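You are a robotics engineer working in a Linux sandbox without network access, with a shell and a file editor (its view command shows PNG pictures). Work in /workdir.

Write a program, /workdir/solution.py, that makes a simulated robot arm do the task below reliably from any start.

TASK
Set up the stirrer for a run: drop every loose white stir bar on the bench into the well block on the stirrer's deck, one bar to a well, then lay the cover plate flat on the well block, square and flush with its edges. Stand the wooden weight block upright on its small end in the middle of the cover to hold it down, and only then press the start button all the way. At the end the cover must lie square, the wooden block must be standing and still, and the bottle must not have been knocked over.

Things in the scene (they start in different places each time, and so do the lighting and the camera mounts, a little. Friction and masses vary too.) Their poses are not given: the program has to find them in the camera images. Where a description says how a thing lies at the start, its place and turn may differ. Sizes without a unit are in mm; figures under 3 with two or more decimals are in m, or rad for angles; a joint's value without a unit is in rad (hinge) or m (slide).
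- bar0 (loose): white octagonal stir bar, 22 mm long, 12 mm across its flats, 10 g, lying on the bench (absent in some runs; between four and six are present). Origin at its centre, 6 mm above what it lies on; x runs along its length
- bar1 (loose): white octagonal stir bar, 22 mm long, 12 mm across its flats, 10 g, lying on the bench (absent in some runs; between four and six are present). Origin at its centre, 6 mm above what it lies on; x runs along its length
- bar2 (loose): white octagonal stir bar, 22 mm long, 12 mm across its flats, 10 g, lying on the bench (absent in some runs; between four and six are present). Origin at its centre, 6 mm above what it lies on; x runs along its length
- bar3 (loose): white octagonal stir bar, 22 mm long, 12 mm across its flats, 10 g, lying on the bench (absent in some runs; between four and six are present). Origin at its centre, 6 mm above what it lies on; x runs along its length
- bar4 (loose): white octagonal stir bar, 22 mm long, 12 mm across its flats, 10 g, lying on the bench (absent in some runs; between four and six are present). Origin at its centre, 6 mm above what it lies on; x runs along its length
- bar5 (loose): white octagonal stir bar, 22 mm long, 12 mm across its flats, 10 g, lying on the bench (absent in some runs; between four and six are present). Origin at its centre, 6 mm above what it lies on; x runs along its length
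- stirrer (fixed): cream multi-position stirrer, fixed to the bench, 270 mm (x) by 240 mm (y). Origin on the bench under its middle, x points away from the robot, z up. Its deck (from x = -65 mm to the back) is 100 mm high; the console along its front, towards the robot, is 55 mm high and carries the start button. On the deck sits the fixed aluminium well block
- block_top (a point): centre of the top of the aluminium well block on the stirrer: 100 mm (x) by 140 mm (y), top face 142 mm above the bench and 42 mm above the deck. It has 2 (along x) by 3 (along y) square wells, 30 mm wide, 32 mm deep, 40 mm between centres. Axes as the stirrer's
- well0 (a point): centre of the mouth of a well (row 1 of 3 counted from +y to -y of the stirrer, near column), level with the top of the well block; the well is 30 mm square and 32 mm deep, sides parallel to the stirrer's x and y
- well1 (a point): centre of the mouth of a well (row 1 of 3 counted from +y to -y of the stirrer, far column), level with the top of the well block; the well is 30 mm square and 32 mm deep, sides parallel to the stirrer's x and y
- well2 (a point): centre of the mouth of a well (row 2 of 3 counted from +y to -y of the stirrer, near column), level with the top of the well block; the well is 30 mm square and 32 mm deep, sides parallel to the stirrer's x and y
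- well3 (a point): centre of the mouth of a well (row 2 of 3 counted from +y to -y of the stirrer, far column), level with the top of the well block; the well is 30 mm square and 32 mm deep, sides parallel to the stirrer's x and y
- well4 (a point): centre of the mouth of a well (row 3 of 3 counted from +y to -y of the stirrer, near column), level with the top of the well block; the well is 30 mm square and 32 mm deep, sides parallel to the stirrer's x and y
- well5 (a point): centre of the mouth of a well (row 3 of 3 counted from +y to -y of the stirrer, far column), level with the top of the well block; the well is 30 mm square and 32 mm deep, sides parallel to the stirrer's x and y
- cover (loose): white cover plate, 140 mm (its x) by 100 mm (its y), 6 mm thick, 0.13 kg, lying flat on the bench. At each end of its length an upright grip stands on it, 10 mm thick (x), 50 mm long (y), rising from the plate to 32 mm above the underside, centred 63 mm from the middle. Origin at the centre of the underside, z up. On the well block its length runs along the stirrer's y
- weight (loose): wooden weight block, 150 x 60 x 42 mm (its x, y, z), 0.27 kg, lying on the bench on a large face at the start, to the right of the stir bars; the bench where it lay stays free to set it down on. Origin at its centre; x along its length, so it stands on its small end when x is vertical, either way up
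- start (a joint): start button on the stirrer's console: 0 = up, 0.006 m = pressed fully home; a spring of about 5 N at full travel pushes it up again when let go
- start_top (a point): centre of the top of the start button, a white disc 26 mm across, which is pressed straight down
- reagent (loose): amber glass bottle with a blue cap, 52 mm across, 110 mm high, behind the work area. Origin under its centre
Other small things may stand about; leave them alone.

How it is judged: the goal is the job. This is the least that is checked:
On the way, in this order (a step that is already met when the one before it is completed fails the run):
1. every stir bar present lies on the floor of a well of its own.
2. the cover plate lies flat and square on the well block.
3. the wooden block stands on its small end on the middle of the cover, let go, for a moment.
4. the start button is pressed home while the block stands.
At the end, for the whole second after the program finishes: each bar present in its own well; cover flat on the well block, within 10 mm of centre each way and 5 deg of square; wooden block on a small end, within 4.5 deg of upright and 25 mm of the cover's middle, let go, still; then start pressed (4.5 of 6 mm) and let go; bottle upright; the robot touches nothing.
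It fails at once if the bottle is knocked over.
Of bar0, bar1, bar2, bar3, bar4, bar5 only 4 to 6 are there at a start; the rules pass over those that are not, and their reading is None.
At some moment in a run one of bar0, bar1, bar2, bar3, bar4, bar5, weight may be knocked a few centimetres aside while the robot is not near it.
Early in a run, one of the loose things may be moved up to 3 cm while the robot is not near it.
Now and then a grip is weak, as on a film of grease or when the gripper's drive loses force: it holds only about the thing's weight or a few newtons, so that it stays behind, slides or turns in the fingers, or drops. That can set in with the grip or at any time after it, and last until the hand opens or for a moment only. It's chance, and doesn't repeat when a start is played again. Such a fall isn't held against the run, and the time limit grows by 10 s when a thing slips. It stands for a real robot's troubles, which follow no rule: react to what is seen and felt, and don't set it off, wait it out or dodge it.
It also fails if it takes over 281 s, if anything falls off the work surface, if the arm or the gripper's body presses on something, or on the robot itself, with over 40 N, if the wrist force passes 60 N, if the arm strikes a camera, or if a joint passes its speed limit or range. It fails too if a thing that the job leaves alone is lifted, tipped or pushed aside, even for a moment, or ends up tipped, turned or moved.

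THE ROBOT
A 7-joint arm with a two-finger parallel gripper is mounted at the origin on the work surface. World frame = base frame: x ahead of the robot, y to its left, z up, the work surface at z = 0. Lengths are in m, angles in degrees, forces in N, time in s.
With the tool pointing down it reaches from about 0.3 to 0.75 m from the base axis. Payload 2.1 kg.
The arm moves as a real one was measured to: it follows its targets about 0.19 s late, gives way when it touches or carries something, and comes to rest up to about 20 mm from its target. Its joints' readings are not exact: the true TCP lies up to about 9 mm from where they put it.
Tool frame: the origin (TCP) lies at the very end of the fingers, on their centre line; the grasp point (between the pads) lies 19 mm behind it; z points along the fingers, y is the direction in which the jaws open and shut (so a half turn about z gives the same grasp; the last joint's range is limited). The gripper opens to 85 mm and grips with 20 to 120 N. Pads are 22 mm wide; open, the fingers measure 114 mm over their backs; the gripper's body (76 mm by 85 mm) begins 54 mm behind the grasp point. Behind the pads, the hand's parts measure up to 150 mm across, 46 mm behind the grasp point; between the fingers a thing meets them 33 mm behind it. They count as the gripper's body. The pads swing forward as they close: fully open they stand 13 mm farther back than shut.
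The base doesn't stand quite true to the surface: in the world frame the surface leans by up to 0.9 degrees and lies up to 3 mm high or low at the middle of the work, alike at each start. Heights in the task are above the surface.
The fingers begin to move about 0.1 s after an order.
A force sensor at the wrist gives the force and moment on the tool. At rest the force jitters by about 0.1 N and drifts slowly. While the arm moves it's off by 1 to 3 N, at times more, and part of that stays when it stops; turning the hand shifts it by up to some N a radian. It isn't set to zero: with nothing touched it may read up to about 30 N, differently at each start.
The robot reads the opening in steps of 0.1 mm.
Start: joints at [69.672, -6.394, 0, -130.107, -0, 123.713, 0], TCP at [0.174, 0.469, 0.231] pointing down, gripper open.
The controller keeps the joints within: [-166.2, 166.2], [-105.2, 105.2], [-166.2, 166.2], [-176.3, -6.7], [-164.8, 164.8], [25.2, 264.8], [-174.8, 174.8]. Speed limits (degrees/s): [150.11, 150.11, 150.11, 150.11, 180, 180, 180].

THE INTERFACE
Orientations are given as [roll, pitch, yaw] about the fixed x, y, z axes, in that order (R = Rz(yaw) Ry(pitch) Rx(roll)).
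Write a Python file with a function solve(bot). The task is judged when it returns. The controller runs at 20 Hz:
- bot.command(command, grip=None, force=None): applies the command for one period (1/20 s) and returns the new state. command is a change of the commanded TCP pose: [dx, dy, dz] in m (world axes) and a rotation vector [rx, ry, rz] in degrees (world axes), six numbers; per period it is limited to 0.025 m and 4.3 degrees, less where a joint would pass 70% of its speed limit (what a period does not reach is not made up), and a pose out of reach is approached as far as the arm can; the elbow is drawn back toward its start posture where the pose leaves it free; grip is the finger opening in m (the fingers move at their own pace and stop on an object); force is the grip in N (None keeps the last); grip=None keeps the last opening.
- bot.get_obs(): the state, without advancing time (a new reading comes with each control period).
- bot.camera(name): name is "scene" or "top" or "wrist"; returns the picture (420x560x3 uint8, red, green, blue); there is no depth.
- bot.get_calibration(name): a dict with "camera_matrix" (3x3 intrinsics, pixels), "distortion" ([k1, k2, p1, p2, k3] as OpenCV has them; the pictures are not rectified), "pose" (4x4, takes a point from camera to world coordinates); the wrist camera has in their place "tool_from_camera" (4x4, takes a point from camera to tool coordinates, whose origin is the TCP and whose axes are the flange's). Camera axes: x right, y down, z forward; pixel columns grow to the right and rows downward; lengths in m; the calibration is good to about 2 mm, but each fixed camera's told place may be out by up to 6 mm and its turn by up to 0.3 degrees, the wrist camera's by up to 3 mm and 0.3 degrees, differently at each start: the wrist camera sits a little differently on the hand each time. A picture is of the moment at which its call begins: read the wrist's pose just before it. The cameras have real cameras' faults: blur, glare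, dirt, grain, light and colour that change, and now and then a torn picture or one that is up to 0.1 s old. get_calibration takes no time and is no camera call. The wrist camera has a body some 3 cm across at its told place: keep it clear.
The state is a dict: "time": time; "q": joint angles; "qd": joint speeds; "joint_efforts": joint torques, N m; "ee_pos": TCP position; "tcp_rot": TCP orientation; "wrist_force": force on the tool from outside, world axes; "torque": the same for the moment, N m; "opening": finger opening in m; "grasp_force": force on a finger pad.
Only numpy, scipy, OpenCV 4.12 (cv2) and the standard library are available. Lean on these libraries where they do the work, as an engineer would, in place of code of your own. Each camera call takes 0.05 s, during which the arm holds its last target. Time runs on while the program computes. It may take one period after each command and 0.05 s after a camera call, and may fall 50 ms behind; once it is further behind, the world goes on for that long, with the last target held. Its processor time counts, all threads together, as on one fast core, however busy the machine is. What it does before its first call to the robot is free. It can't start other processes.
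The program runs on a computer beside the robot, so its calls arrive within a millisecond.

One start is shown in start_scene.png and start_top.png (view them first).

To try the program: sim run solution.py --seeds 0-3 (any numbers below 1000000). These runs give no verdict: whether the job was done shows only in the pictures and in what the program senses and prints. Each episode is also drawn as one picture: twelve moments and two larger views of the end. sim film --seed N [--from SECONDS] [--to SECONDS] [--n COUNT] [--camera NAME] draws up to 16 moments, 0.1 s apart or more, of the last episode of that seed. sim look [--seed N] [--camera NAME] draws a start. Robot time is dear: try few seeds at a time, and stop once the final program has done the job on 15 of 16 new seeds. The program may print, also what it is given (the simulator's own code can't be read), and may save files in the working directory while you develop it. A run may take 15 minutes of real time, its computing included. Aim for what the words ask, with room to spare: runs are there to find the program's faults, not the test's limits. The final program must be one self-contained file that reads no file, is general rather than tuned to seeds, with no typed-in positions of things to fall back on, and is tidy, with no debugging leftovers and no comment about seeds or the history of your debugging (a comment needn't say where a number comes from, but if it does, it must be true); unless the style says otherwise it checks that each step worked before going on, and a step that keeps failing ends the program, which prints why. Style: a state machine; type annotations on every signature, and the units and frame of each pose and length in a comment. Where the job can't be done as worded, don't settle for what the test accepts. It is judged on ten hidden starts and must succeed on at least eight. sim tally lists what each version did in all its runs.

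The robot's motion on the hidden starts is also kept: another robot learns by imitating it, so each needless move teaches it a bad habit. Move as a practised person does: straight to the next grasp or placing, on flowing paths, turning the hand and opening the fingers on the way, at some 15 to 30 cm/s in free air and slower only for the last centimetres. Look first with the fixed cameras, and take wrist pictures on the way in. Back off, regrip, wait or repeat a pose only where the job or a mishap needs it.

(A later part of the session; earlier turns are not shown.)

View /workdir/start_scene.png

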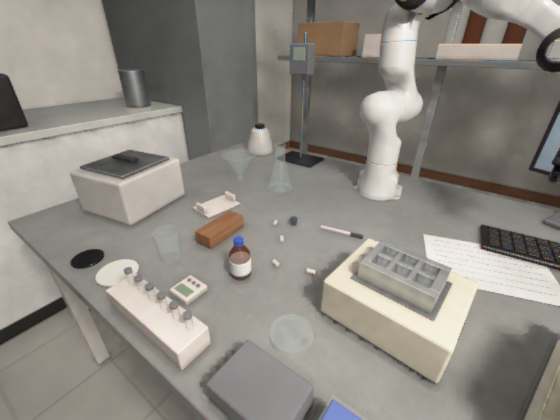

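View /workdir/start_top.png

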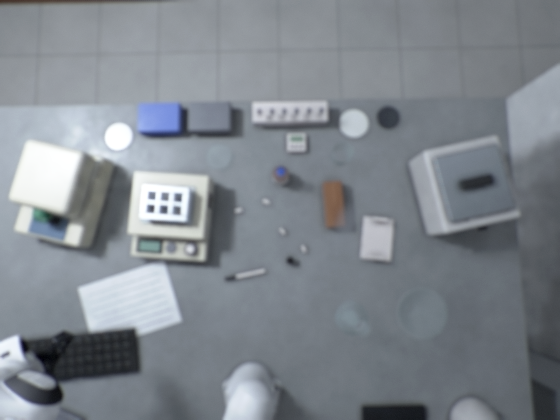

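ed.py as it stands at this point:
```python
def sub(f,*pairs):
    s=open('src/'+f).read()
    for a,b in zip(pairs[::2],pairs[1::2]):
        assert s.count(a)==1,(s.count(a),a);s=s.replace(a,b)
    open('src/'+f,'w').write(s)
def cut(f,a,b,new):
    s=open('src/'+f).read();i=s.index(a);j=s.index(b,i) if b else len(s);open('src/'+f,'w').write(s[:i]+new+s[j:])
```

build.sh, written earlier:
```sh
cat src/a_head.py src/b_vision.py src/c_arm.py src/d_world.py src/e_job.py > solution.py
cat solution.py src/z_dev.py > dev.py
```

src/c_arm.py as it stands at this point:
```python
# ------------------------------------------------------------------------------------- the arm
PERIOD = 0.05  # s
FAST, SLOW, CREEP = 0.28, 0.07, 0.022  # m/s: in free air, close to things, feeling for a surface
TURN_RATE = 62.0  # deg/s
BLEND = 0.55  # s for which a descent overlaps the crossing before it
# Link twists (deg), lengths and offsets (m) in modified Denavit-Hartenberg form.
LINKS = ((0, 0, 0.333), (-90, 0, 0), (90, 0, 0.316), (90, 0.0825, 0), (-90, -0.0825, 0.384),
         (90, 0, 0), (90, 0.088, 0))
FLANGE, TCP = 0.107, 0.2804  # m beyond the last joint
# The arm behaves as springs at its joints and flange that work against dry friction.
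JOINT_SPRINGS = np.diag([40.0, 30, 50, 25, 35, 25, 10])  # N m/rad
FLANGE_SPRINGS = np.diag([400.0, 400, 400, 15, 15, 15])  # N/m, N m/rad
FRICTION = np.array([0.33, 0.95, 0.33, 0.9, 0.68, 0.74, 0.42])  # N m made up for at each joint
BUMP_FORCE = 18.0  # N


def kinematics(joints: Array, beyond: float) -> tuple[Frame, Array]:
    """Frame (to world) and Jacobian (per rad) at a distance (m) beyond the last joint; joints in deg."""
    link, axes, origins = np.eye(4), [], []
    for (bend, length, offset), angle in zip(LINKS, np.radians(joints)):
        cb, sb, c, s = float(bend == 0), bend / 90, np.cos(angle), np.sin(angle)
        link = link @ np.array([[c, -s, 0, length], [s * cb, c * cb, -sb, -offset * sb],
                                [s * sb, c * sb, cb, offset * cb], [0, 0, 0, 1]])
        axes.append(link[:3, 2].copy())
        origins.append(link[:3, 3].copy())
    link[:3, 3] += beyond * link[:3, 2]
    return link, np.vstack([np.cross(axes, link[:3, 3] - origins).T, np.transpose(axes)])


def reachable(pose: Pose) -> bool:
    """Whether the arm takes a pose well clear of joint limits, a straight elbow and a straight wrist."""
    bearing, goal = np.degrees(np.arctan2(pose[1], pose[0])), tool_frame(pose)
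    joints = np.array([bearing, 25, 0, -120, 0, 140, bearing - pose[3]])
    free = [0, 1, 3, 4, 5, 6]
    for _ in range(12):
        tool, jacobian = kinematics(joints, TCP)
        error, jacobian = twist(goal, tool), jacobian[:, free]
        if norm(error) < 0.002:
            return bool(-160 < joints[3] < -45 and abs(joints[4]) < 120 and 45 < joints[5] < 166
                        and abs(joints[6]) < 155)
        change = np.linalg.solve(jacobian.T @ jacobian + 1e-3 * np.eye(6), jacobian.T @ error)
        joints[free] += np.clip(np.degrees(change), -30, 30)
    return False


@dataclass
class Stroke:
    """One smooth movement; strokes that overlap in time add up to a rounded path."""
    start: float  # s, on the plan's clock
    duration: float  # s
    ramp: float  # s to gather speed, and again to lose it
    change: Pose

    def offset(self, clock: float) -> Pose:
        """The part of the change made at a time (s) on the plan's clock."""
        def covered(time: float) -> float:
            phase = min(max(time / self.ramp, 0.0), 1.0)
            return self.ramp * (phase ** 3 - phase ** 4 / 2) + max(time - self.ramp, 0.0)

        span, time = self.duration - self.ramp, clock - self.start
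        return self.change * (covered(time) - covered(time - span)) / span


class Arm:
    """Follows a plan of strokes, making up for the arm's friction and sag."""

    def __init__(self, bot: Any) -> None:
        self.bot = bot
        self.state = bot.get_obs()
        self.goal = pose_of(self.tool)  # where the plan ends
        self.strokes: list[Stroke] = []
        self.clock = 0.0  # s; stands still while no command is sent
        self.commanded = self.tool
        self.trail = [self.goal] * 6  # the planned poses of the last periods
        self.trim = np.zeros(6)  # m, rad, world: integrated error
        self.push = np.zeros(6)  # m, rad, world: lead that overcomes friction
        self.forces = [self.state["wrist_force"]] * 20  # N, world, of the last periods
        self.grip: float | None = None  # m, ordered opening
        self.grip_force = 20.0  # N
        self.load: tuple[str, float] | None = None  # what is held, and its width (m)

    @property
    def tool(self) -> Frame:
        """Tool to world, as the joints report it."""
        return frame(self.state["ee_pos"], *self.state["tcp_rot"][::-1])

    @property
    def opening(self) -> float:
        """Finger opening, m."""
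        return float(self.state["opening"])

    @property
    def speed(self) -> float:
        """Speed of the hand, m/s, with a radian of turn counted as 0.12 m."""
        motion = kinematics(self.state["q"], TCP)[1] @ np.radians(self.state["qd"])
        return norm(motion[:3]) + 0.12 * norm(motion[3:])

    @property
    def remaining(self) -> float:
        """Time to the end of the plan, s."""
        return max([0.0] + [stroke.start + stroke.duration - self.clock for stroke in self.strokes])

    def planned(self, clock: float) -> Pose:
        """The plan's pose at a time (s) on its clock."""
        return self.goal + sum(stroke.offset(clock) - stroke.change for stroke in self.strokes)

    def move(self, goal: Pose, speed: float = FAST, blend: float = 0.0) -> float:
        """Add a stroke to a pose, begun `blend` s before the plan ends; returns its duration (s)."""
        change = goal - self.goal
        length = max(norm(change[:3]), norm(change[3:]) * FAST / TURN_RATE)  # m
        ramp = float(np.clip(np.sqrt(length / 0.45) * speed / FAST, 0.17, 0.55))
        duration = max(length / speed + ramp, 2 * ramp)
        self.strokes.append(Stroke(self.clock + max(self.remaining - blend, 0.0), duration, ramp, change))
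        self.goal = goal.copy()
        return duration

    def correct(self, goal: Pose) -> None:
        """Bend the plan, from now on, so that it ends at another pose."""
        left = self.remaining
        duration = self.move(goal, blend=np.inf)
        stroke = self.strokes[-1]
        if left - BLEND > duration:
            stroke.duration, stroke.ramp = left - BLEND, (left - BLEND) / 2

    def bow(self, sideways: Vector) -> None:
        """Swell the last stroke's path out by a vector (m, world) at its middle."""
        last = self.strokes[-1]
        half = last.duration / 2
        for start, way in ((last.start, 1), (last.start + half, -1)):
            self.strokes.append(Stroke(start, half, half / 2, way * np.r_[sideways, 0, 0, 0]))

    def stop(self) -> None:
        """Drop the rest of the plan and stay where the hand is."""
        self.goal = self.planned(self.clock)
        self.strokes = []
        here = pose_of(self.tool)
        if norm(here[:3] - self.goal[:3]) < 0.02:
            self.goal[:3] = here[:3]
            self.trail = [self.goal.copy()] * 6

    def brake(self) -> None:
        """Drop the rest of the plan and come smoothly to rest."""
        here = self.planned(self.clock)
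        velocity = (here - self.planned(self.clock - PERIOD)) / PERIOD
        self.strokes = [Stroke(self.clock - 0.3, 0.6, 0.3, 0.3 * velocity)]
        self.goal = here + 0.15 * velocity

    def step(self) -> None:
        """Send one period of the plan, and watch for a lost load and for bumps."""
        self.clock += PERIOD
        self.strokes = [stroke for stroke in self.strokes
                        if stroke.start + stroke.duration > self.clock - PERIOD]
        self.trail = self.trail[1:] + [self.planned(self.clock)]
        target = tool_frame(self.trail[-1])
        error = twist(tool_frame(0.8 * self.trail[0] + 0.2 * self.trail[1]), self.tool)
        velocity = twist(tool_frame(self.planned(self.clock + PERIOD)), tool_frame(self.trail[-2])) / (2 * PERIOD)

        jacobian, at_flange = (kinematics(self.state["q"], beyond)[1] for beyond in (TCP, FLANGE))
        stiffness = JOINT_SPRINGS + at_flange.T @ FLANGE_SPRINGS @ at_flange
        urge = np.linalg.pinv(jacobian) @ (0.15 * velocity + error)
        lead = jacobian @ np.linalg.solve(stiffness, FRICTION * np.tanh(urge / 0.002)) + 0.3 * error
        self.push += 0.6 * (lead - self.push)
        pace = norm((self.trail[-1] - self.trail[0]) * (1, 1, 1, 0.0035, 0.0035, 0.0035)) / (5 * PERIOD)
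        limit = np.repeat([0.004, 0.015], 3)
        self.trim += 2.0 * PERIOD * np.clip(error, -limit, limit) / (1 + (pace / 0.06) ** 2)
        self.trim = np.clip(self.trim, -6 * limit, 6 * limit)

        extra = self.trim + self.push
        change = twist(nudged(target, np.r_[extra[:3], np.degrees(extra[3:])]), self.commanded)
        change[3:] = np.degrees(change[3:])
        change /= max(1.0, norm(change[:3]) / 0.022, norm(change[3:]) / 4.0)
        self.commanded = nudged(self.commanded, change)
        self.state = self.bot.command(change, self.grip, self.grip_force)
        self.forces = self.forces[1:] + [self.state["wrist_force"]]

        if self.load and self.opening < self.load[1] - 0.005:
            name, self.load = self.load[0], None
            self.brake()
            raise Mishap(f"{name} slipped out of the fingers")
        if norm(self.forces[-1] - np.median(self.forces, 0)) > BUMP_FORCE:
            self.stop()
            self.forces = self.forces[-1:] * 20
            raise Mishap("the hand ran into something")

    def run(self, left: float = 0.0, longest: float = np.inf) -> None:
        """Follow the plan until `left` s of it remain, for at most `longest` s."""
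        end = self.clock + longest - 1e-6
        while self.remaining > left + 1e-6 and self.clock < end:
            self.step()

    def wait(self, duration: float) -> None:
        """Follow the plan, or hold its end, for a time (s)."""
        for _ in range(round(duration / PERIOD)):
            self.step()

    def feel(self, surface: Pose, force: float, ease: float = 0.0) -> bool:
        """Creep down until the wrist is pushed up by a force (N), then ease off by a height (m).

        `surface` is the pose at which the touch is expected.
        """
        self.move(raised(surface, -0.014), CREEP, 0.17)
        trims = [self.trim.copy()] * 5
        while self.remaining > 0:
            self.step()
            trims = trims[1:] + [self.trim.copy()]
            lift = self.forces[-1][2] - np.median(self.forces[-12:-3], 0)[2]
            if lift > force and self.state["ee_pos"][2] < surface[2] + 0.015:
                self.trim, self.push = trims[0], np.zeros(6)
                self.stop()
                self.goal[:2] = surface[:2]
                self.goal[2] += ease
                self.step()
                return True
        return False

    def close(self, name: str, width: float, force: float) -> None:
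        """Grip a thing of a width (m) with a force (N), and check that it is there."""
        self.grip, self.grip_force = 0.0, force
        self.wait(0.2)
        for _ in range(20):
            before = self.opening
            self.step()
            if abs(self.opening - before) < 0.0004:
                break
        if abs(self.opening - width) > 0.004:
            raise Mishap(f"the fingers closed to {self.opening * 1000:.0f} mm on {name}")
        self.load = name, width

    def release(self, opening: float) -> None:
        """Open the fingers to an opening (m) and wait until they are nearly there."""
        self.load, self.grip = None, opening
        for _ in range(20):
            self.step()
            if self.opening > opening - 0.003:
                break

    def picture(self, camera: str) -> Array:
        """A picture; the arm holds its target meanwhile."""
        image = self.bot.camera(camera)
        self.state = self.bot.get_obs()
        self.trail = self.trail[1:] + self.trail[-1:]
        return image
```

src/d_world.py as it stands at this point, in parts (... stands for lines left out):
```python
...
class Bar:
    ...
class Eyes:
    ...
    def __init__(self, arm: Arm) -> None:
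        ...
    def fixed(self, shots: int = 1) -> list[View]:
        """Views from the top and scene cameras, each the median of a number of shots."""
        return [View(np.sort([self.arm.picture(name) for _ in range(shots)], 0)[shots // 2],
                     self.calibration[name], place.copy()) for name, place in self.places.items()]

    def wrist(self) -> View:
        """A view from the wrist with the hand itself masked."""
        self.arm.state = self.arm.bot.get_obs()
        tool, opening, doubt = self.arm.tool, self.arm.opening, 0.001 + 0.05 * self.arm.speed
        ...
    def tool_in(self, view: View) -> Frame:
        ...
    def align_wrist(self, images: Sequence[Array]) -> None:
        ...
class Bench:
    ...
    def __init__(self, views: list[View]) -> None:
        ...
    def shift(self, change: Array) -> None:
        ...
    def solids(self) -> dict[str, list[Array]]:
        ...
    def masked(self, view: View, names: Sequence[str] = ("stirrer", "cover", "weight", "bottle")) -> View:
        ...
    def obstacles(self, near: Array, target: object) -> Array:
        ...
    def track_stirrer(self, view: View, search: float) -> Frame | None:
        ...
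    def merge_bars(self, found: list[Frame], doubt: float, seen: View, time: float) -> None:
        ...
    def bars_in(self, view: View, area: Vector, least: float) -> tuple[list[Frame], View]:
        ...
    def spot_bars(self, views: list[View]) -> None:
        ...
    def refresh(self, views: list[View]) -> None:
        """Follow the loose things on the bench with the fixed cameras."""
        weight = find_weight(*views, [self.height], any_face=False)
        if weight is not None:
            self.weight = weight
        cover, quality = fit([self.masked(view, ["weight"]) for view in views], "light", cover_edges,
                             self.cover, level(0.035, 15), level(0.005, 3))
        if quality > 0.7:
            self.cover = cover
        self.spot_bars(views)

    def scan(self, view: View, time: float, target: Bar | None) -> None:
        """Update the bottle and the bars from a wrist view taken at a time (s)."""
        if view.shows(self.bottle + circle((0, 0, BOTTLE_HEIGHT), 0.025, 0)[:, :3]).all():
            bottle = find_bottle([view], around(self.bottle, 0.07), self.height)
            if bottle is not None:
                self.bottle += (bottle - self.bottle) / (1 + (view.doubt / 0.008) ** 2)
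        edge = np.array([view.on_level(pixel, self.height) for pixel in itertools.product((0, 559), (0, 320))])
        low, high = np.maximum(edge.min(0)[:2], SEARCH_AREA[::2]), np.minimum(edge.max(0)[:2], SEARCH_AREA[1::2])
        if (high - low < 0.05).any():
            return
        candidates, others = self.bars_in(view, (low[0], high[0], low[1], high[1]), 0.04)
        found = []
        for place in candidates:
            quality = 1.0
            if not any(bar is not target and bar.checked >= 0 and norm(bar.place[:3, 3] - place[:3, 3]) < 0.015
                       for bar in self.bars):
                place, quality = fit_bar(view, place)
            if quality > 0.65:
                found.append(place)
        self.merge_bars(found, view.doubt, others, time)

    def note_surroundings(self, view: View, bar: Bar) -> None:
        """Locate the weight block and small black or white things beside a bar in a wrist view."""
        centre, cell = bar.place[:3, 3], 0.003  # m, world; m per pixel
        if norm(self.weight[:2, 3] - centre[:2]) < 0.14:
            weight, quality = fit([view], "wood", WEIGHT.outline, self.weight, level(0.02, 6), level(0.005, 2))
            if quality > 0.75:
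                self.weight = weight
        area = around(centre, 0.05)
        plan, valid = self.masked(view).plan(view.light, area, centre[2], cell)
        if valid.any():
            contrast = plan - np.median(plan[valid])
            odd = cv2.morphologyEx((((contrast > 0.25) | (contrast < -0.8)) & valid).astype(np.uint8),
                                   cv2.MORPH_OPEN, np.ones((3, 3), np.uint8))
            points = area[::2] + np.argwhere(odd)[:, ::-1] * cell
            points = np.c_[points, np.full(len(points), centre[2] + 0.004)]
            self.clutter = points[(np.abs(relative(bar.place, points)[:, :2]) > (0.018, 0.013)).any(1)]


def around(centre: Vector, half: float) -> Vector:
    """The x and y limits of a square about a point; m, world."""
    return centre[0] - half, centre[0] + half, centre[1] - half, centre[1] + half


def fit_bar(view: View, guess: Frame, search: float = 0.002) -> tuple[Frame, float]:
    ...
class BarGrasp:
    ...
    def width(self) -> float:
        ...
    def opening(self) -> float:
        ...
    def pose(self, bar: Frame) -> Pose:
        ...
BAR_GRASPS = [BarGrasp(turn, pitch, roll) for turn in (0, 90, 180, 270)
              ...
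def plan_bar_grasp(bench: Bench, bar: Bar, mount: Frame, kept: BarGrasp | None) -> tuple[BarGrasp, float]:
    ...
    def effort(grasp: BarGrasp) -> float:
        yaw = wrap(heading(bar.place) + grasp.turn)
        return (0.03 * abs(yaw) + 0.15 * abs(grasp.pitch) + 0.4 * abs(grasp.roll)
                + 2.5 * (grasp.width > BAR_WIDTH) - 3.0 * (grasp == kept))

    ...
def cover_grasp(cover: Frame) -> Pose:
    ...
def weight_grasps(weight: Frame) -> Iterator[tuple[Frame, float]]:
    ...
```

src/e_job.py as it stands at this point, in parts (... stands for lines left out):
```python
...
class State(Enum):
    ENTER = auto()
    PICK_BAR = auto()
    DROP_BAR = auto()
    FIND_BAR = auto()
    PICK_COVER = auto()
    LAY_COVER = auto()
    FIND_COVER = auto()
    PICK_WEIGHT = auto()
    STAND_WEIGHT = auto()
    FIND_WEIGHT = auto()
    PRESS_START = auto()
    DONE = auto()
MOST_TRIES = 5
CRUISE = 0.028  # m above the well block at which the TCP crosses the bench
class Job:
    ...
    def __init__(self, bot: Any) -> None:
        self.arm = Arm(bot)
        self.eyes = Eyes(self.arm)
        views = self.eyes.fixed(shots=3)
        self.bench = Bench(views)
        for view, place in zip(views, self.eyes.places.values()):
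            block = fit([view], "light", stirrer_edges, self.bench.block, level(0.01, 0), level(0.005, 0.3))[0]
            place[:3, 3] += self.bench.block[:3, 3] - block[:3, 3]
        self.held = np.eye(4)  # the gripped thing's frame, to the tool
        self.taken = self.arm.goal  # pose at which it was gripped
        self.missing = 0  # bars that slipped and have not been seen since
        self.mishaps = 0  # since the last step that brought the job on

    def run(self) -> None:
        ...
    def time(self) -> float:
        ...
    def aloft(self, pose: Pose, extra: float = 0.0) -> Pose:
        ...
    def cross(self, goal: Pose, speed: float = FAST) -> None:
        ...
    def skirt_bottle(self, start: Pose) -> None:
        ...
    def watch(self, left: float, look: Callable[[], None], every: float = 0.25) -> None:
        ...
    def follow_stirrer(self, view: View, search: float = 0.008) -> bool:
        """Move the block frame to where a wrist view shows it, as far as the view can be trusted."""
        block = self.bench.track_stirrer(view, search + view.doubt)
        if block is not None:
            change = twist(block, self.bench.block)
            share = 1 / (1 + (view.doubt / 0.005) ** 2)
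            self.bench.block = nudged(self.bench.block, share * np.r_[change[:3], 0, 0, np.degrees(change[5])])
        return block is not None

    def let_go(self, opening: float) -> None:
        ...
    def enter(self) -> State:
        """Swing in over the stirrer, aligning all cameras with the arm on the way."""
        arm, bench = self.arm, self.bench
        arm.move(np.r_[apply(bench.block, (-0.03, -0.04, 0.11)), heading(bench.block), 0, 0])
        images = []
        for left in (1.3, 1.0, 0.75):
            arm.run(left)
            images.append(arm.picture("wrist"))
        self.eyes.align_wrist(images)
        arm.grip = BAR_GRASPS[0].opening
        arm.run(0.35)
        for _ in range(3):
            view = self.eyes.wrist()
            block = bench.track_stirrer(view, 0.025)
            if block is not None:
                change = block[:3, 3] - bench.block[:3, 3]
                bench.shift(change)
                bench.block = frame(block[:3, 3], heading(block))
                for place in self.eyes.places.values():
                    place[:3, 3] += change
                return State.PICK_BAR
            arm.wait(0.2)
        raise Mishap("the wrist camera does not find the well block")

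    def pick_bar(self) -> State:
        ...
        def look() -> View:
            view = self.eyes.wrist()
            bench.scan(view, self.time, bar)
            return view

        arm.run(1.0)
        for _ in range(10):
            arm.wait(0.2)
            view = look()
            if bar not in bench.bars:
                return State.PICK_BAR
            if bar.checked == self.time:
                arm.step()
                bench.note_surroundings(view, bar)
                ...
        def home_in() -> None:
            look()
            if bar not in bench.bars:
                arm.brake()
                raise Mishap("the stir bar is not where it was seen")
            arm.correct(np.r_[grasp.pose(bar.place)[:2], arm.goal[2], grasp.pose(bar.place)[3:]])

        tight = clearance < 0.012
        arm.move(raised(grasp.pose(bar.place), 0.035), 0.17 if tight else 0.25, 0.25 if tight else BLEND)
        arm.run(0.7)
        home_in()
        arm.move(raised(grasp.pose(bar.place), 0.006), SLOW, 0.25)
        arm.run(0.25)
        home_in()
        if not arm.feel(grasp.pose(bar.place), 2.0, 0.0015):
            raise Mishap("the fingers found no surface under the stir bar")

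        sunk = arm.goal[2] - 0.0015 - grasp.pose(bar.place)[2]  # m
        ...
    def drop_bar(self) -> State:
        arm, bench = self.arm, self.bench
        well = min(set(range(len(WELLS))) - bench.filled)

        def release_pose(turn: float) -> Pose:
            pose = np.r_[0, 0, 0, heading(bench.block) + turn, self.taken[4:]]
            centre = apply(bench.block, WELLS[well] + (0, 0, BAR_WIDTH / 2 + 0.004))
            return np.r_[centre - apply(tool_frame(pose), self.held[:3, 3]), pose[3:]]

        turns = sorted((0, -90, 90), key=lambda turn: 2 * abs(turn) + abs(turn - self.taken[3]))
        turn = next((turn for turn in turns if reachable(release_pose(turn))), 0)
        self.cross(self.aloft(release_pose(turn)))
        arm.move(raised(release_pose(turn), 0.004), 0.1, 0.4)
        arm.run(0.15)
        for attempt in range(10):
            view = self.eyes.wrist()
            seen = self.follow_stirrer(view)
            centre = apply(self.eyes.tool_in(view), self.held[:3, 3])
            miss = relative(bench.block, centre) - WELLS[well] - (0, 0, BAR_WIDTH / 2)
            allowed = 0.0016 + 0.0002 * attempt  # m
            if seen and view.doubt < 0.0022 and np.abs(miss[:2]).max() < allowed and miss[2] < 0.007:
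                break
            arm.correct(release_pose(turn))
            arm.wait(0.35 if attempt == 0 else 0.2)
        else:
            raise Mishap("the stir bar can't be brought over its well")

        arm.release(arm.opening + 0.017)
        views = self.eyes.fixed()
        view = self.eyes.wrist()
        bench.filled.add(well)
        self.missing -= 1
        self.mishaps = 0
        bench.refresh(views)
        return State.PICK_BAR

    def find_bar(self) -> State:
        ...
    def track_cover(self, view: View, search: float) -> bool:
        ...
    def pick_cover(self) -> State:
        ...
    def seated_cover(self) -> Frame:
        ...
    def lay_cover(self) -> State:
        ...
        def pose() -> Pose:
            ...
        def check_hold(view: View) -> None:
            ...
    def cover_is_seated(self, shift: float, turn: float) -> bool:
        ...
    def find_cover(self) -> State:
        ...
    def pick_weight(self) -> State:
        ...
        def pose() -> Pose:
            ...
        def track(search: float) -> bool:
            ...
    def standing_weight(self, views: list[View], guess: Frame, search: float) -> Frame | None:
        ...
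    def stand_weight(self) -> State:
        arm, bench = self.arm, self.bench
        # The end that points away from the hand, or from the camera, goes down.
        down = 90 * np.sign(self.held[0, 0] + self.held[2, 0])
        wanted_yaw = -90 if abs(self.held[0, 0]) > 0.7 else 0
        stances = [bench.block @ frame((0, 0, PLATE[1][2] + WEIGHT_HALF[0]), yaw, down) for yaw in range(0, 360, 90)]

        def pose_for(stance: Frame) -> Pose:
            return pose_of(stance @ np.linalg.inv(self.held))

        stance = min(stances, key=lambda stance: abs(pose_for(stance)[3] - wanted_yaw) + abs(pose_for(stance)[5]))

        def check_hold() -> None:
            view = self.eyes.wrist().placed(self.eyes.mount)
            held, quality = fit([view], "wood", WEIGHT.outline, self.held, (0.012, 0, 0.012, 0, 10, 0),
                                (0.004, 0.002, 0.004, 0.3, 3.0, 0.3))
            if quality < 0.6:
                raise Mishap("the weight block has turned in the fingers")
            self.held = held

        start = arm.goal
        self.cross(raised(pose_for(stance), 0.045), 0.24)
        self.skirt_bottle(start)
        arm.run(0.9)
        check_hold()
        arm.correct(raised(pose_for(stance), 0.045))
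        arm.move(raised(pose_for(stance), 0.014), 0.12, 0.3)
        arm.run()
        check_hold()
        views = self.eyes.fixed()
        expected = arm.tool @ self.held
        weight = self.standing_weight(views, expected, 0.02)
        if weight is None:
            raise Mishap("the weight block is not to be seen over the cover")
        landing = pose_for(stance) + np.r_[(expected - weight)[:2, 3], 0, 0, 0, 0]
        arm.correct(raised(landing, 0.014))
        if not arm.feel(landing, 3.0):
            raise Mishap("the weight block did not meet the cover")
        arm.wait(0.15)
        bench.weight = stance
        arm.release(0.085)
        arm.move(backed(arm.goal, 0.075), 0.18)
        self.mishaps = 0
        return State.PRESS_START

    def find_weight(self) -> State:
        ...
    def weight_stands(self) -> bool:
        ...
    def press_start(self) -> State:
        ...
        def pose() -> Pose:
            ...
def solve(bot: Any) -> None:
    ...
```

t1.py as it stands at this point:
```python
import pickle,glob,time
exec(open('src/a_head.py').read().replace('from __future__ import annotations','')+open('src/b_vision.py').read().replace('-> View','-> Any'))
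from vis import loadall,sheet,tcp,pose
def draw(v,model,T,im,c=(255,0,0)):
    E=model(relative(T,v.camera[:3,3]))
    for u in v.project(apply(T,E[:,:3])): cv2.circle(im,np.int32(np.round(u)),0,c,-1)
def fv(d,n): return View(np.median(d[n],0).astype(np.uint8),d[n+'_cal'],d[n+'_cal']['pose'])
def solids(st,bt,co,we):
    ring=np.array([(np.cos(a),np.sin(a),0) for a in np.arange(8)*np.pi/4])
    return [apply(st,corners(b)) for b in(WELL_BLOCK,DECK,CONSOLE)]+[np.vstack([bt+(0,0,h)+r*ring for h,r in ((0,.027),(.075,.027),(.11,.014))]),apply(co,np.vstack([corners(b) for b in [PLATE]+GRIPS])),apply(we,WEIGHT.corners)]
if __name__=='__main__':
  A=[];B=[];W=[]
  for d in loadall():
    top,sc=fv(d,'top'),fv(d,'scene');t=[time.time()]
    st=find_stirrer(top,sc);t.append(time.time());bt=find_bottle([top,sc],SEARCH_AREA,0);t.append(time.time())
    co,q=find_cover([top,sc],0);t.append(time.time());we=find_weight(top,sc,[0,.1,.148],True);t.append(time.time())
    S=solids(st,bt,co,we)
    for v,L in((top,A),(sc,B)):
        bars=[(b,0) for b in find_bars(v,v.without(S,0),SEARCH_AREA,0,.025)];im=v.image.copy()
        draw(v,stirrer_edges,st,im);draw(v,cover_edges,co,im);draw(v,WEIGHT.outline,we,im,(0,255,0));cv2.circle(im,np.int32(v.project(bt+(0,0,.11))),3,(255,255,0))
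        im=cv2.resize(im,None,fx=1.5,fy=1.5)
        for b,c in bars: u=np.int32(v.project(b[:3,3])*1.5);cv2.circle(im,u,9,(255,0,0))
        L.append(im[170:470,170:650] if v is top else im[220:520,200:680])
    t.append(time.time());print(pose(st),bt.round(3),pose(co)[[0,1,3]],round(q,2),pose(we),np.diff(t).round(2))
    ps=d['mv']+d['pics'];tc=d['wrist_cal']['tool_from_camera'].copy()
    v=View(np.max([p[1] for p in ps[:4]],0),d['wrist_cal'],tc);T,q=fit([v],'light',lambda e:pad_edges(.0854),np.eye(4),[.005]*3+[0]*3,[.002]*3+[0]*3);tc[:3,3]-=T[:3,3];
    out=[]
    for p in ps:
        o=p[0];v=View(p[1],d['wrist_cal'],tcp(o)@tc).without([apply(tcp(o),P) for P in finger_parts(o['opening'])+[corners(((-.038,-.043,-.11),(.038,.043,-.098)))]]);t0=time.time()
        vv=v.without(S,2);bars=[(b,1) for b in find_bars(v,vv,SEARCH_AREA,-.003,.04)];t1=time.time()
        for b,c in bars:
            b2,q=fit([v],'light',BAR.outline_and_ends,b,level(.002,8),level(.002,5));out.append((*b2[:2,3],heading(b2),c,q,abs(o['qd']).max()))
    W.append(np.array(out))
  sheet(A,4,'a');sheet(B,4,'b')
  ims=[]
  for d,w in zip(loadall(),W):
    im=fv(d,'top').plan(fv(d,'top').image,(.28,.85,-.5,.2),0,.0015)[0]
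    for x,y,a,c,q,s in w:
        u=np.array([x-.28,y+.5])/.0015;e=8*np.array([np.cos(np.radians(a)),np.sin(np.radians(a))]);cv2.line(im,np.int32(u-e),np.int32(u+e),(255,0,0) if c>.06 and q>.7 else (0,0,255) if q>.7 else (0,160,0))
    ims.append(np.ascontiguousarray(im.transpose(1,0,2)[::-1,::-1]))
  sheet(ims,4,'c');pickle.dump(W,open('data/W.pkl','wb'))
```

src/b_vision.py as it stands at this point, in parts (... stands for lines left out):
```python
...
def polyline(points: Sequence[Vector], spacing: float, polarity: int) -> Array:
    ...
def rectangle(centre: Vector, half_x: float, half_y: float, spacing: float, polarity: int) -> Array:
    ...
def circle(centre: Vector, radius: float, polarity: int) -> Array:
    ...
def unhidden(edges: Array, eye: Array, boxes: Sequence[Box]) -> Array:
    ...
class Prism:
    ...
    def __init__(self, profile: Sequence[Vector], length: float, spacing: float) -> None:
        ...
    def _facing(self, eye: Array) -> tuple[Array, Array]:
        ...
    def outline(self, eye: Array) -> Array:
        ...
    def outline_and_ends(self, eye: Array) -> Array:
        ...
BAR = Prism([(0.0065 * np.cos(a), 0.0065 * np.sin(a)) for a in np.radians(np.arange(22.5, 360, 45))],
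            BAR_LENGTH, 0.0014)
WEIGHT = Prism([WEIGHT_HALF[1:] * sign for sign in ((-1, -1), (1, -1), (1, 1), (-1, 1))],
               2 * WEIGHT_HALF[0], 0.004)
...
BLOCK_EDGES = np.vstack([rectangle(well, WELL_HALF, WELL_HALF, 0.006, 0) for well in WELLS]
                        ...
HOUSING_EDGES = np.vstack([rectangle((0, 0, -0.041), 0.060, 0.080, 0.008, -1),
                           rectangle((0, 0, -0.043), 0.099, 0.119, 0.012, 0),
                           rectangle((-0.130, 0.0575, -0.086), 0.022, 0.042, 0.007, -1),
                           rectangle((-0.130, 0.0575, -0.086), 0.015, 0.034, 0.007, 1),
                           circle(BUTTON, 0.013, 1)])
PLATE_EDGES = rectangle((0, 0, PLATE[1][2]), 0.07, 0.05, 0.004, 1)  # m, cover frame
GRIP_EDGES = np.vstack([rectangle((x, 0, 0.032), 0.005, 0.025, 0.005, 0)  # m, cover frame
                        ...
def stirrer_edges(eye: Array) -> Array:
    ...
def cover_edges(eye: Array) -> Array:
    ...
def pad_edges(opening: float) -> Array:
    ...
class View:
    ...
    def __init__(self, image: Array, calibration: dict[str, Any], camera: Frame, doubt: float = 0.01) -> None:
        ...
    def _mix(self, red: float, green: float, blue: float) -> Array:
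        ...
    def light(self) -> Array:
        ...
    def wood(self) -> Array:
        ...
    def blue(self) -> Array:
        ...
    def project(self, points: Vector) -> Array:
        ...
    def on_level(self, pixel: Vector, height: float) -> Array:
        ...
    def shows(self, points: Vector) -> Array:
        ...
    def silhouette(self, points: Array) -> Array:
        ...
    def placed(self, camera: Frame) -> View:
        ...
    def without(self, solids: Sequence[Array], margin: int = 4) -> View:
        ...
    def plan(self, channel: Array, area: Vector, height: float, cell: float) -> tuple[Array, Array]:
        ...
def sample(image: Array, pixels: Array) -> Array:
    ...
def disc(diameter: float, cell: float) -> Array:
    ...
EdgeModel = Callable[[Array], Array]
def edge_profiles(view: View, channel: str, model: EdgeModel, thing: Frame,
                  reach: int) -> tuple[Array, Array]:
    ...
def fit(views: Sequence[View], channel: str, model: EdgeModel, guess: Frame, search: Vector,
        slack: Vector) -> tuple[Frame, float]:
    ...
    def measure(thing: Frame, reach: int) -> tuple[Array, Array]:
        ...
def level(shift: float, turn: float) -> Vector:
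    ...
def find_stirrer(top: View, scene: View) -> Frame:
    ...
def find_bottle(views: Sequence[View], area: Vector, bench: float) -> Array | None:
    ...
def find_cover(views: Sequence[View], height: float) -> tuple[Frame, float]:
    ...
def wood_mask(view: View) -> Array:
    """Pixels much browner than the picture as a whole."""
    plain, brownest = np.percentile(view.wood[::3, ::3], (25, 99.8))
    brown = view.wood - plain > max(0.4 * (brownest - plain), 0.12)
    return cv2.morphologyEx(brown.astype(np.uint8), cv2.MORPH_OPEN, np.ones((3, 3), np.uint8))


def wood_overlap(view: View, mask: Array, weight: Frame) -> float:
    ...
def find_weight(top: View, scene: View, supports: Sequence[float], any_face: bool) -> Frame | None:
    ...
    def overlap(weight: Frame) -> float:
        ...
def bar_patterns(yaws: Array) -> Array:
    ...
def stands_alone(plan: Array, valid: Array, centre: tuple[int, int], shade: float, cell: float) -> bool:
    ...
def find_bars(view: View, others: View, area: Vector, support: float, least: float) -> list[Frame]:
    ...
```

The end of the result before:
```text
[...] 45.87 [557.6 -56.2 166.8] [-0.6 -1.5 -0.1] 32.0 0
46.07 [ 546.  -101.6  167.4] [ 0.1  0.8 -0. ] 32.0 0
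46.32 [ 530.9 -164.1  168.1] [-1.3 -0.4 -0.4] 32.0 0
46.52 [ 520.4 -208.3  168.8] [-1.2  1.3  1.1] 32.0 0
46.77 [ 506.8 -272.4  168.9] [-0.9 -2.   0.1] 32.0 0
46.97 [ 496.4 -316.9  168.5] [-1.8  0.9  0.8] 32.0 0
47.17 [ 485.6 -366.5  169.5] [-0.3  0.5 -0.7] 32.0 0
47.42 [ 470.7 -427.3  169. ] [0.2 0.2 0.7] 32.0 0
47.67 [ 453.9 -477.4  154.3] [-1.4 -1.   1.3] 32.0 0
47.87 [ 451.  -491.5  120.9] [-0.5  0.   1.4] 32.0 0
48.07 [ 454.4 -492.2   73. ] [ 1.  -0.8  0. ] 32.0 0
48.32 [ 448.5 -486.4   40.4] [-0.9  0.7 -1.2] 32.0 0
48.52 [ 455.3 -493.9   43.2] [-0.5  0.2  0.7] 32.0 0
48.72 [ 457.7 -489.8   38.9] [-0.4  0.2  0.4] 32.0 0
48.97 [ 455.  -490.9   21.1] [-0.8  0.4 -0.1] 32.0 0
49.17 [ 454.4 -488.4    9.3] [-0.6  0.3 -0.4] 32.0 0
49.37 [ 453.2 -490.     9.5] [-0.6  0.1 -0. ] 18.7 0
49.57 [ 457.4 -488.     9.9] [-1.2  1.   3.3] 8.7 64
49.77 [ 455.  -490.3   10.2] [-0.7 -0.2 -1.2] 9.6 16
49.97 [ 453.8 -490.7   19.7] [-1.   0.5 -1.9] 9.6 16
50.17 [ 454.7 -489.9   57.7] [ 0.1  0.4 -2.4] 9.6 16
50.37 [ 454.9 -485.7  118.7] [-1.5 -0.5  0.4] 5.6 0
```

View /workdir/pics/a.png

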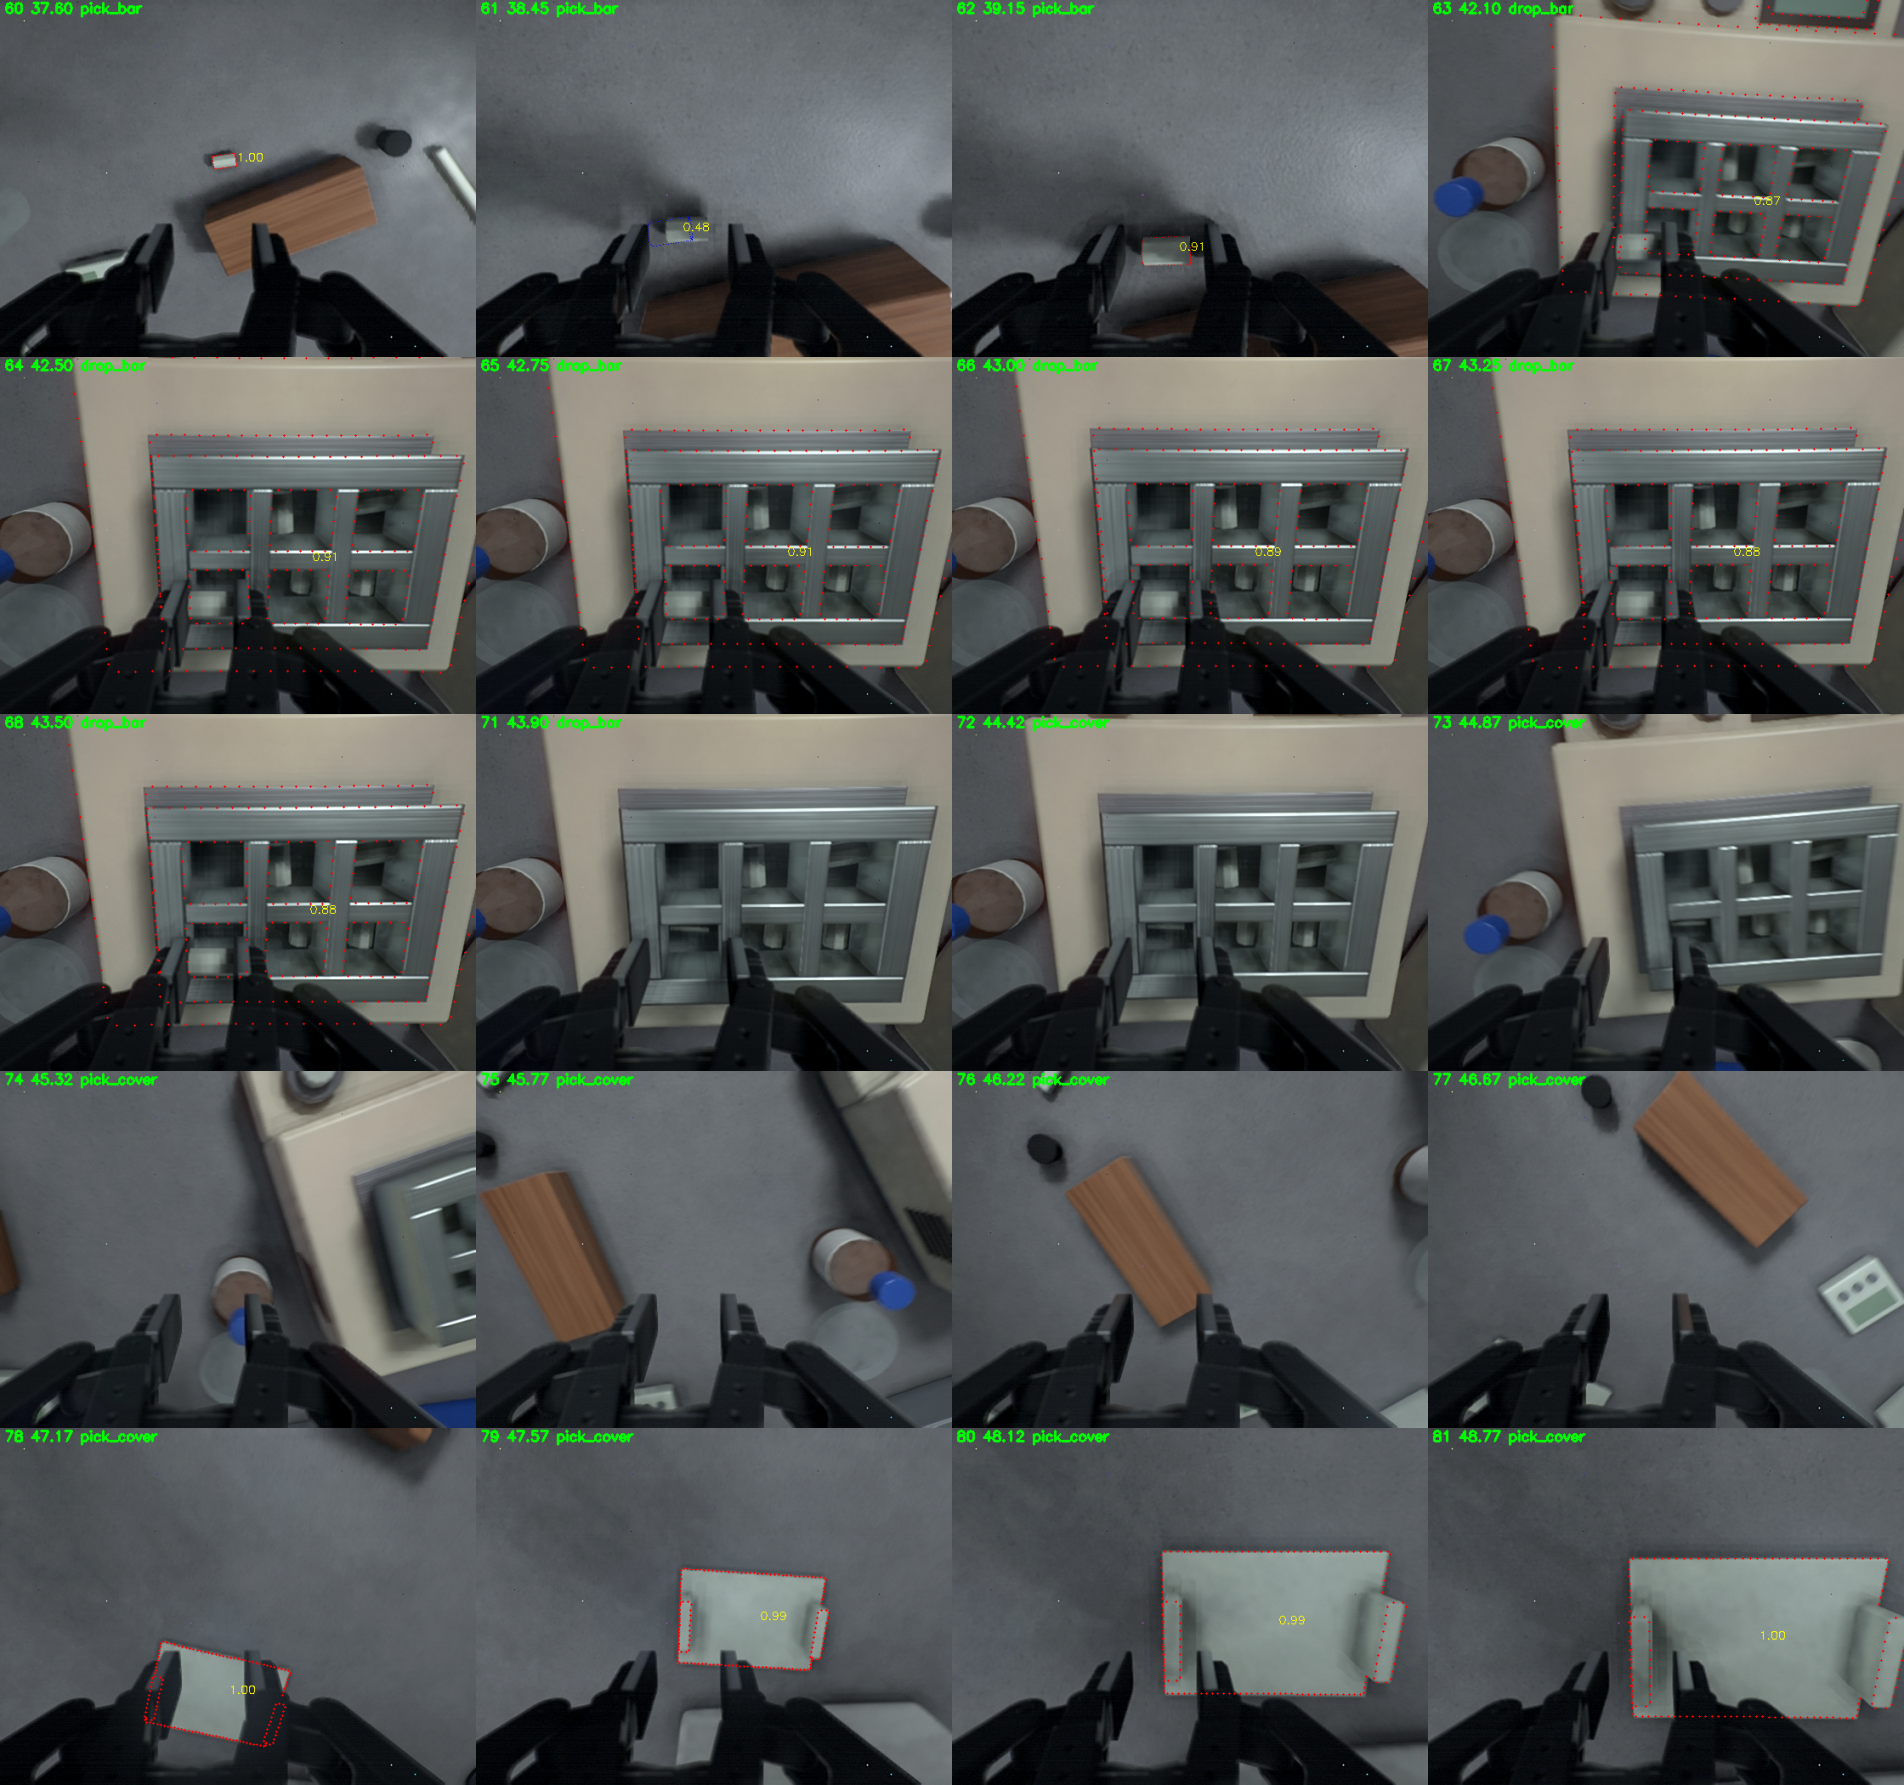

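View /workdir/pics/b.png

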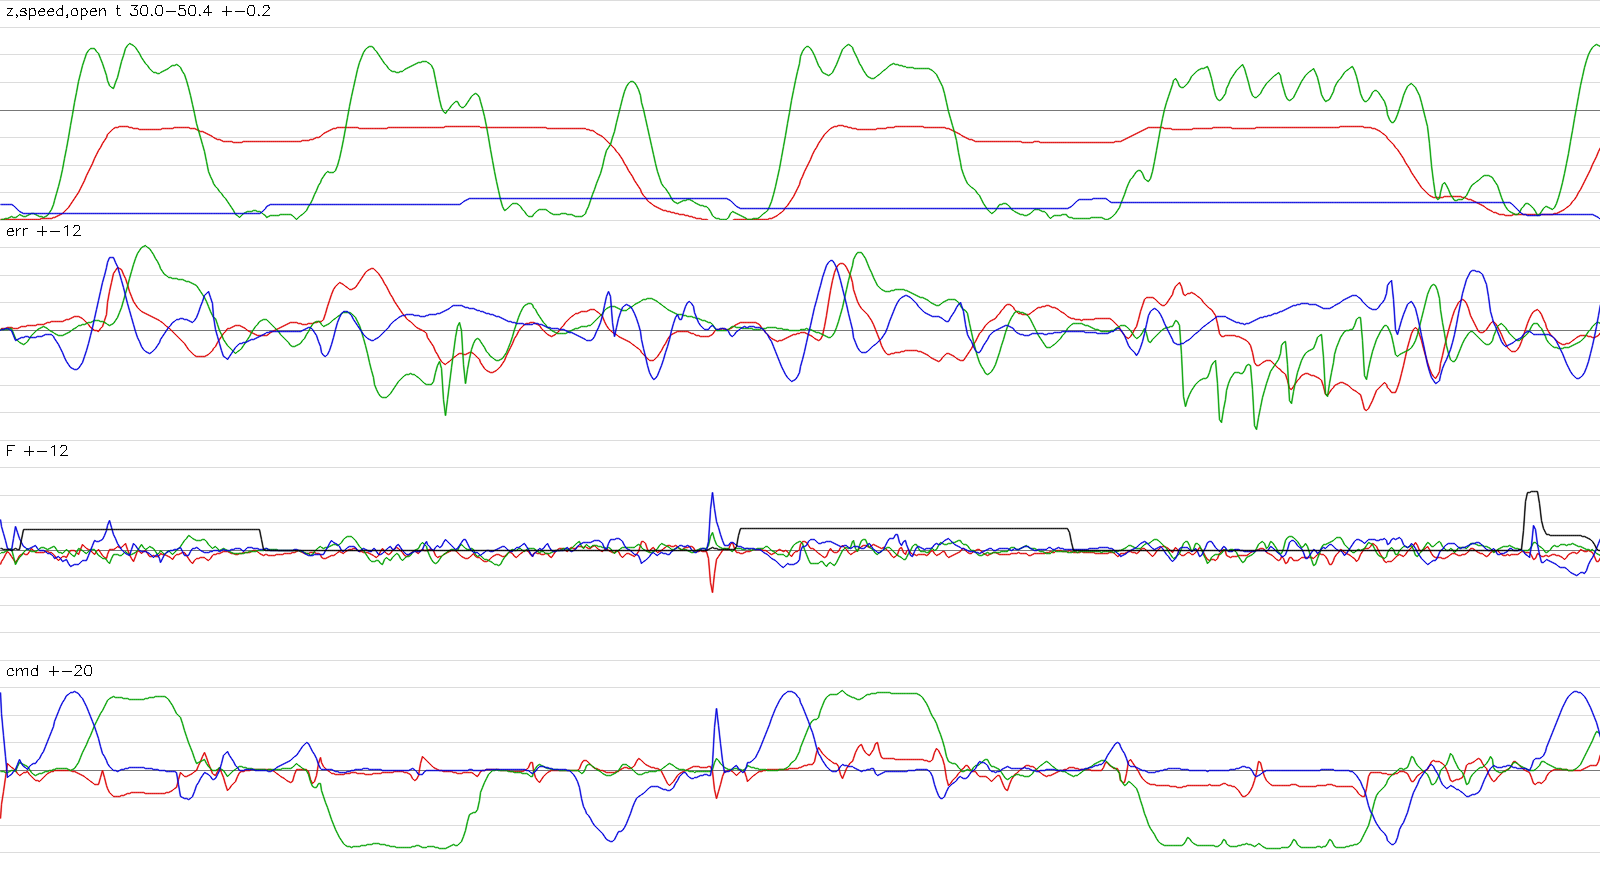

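```bash
cd /workdir; rm data/r_41098.pkl; python3 - <<'E'
from ed import *
cut('c_arm.py','def kinematics','def reachable','''def joint_frames(joints: Array) -> Array:
    """The seven joints' frames (to world) at joint angles (deg)."""
    frames = [np.eye(4)]
    for (bend, length, offset), angle in zip(LINKS, np.radians(joints)):
        cb, sb, c, s = float(bend == 0), bend / 90, np.cos(angle), np.sin(angle)
        frames.append(frames[-1] @ np.array([[c, -s, 0, length], [s * cb, c * cb, -sb, -offset * sb],
                                             [s * sb, c * sb, cb, offset * cb], [0, 0, 0, 1]]))
    return np.array(frames[1:])


def kinematics(joints: Array, beyond: float) -> tuple[Frame, Array]:
    """Frame (to world) and Jacobian (per rad) at a distance (m) beyond the last joint; joints in deg."""
    frames = joint_frames(joints)
    end, axes = frames[-1].copy(), frames[:, :3, 2]
    end[:3, 3] += beyond * end[:3, 2]
    return end, np.vstack([np.cross(axes, end[:3, 3] - frames[:, :3, 3]).T, axes.T])


''')
sub('c_arm.py','''    def planned(self''','''    def solids(self) -> list[Array]:
        """Corners (m, world) of convex shapes that roughly enclose the arm and the hand."""
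        spine = np.vstack([np.zeros(3), joint_frames(self.state["q"])[[0, 2, 3, 4, 6], :3, 3]])
        ball = np.vstack([np.eye(3), -np.eye(3), corners(((-0.58,) * 3, (0.58,) * 3))])
        links = [np.vstack([a + 0.09 * ball, b + 0.09 * ball]) for a, b in itertools.pairwise(spine)]
        wrist = corners(((-0.065, -0.065, -TCP), (0.065, 0.065, -0.09)))
        return links + [apply(self.tool, part) for part in finger_parts(self.opening) + [wrist]]

    def planned(self''',
'''        if norm(self.forces[-1] - np.median(self.forces, 0)) > BUMP_FORCE:''','''        if np.linalg.norm(self.forces[-3:] - np.median(self.forces, 0), axis=1).min() > BUMP_FORCE:''','BUMP_FORCE = 18.0  # N','BUMP_FORCE = 12.0  # N, lasting for three periods','0.28, 0.07, 0.022','0.28, 0.07, 0.018')
sub('d_world.py','''        return [View(np.sort([self.arm.picture(name) for _ in range(shots)], 0)[shots // 2],
                     self.calibration[name], place.copy()) for name, place in self.places.items()]
''','''        return [View(np.sort([self.arm.picture(name) for _ in range(shots)], 0)[shots // 2],
                     self.calibration[name], place.copy()) for name, place in self.places.items()]

    def past_arm(self, shots: int = 1) -> list[View]:
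        """The fixed views with the arm masked."""
        return [view.without(self.arm.solids()) for view in self.fixed(shots)]
''','''        if weight is not None:
            self.weight = weight
''','''        if weight is not None and (norm((weight - self.weight)[:2, 3]) > 0.012
                                   or abs(wrap(heading(weight) - heading(self.weight), 180)) > 4):
            self.weight = weight
''','''        """Update the bottle and the bars from a wrist view taken at a time (s)."""
''','''        """Update the bottle, the weight block and the bars from a wrist view taken at a time (s)."""
        if view.shows(apply(self.weight, WEIGHT.corners)).mean() > 0.45:
            weight, quality = fit([view], "wood", WEIGHT.outline, self.weight, level(0.02, 6), level(0.005, 2))
            if quality > 0.75:
                self.weight = eased(self.weight, weight, view.doubt / 0.012)
''','''        """Locate the weight block and small black or white things beside a bar in a wrist view."""''','''        """Note small black or white things beside a bar in a wrist view."""''',
'''        if norm(self.weight[:2, 3] - centre[:2]) < 0.14:
            weight, quality = fit([view], "wood", WEIGHT.outline, self.weight, level(0.02, 6), level(0.005, 2))
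            if quality > 0.75:
                self.weight = weight
''','','''def around(''','''def eased(old: Frame, new: Frame, distrust: float) -> Frame:
    """A frame shifted and turned about the vertical towards a new one: halfway at a distrust of 1."""
    change = twist(new, old) / (1 + distrust ** 2)
    return nudged(old, np.r_[change[:3], 0, 0, np.degrees(change[5])])


def around(''','- 3.0 * (grasp == kept))','- 6.0 * (kept is not None and grasp.turn == kept.turn)\n                - 1.0 * (grasp == kept))')
sub('e_job.py','''            change = twist(block, self.bench.block)
            share = 1 / (1 + (view.doubt / 0.005) ** 2)
            self.bench.block = nudged(self.bench.block, share * np.r_[change[:3], 0, 0, np.degrees(change[5])])
''','''            self.bench.block = eased(self.bench.block, block, view.doubt / 0.005)
''','self.eyes.fixed(shots=3)','self.eyes.past_arm(shots=3)','''        views = self.eyes.fixed()
        view = self.eyes.wrist()
''','''        views = self.eyes.past_arm()
        view = self.eyes.wrist()
''','''            look()
            if bar not in bench.bars:
                arm.brake()
                raise Mishap("the stir bar is not where it was seen")
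            arm.correct''','''            view = self.eyes.wrist()
            place, quality = fit_bar(view, bar.place, 0.006 + view.doubt / 2)
            if quality > 0.65:
                bar.place = eased(bar.place, place, view.doubt / 0.012)
            arm.correct''','''            allowed = 0.0016 + 0.0002 * attempt  # m
            if seen and view.doubt < 0.0022 and np.abs(miss[:2]).max() < allowed and miss[2] < 0.007:''','''            if seen and view.doubt < 0.0027 and (np.abs(miss) < allowed + 0.0002 * attempt).all():''',
'''        self.cross(self.aloft(release_pose(turn)))
''','''        lengthwise = int((turn != 0) != (arm.opening > 0.017))  # axis of the block that the bar lies along
        allowed = np.where(np.arange(3) == lengthwise, 0.0018, (0.004, 0.004, 0.008))  # m, block frame
        self.cross(self.aloft(release_pose(turn)))
''','''        arm.move(raised(grasp.pose(bar.place), 0.006), SLOW, 0.25)''','''        arm.move(raised(grasp.pose(bar.place), 0.006), SLOW, 0.3)''')
sub('b_vision.py','''    brown = view.wood - plain > max(0.4 * (brownest - plain), 0.12)''','''    brown = (view.wood - plain > max(0.4 * (brownest - plain), 0.12)) & (view.hidden == 0)''')
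E
sh build.sh; sim run dev.py --seeds 0-3
```

```text
seed 0: ran (7.92 s, 0.22 s of it while the program computed)
  peaks (forces smoothed over 0.04 s; joint_speed as a share of its limit): {'wrist_N': 14.48, 'joint_speed': 0.3}
  printed:
    6.6 s, DROP_BAR: a stir bar slipped out of the fingers
    Stopped: todo
    key 41726 filled 0
seed 1: ran (66.87 s, 0.72 s of it while the program computed)
  peaks (forces smoothed over 0.04 s; joint_speed as a share of its limit): {'wrist_N': 13.42, 'joint_speed': 0.63}
  printed:
    Stopped: todo
    key 39959 filled 5
seed 2: ran (48.19 s, 0.64 s of it while the program computed)
  peaks (forces smoothed over 0.04 s; joint_speed as a share of its limit): {'wrist_N': 12.59, 'joint_speed': 0.45}
  printed:
    46.8 s, LAY_COVER: the cover slipped out of the fingers
    Stopped: todo
    key 41098 filled 5
seed 3: ran (71.69 s, 0.69 s of it while the program computed)
  peaks (forces smoothed over 0.04 s; joint_speed as a share of its limit): {'wrist_N': 16.78, 'joint_speed': 0.51}
  printed:
    64.8 s, PRESS_START: the hand ran into something
    65.2 s, PRESS_START: the hand ran into something
    67.6 s, PRESS_START: the hand ran into something
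    68.1 s, PRESS_START: the hand ran into something
    70.3 s, PRESS_START: the hand ran into something
    Stopped: PRESS_START keeps failing: the hand ran into something
    key 42401 filled 5
seed 0 drawn, picture: /workdir/pics/film_39_0.png
seed 1 drawn, picture: /workdir/pics/film_39_1.png
seed 2 drawn, picture: /workdir/pics/film_39_2.png
seed 3 drawn, picture: /workdir/pics/film_39_3.png
4 run
```

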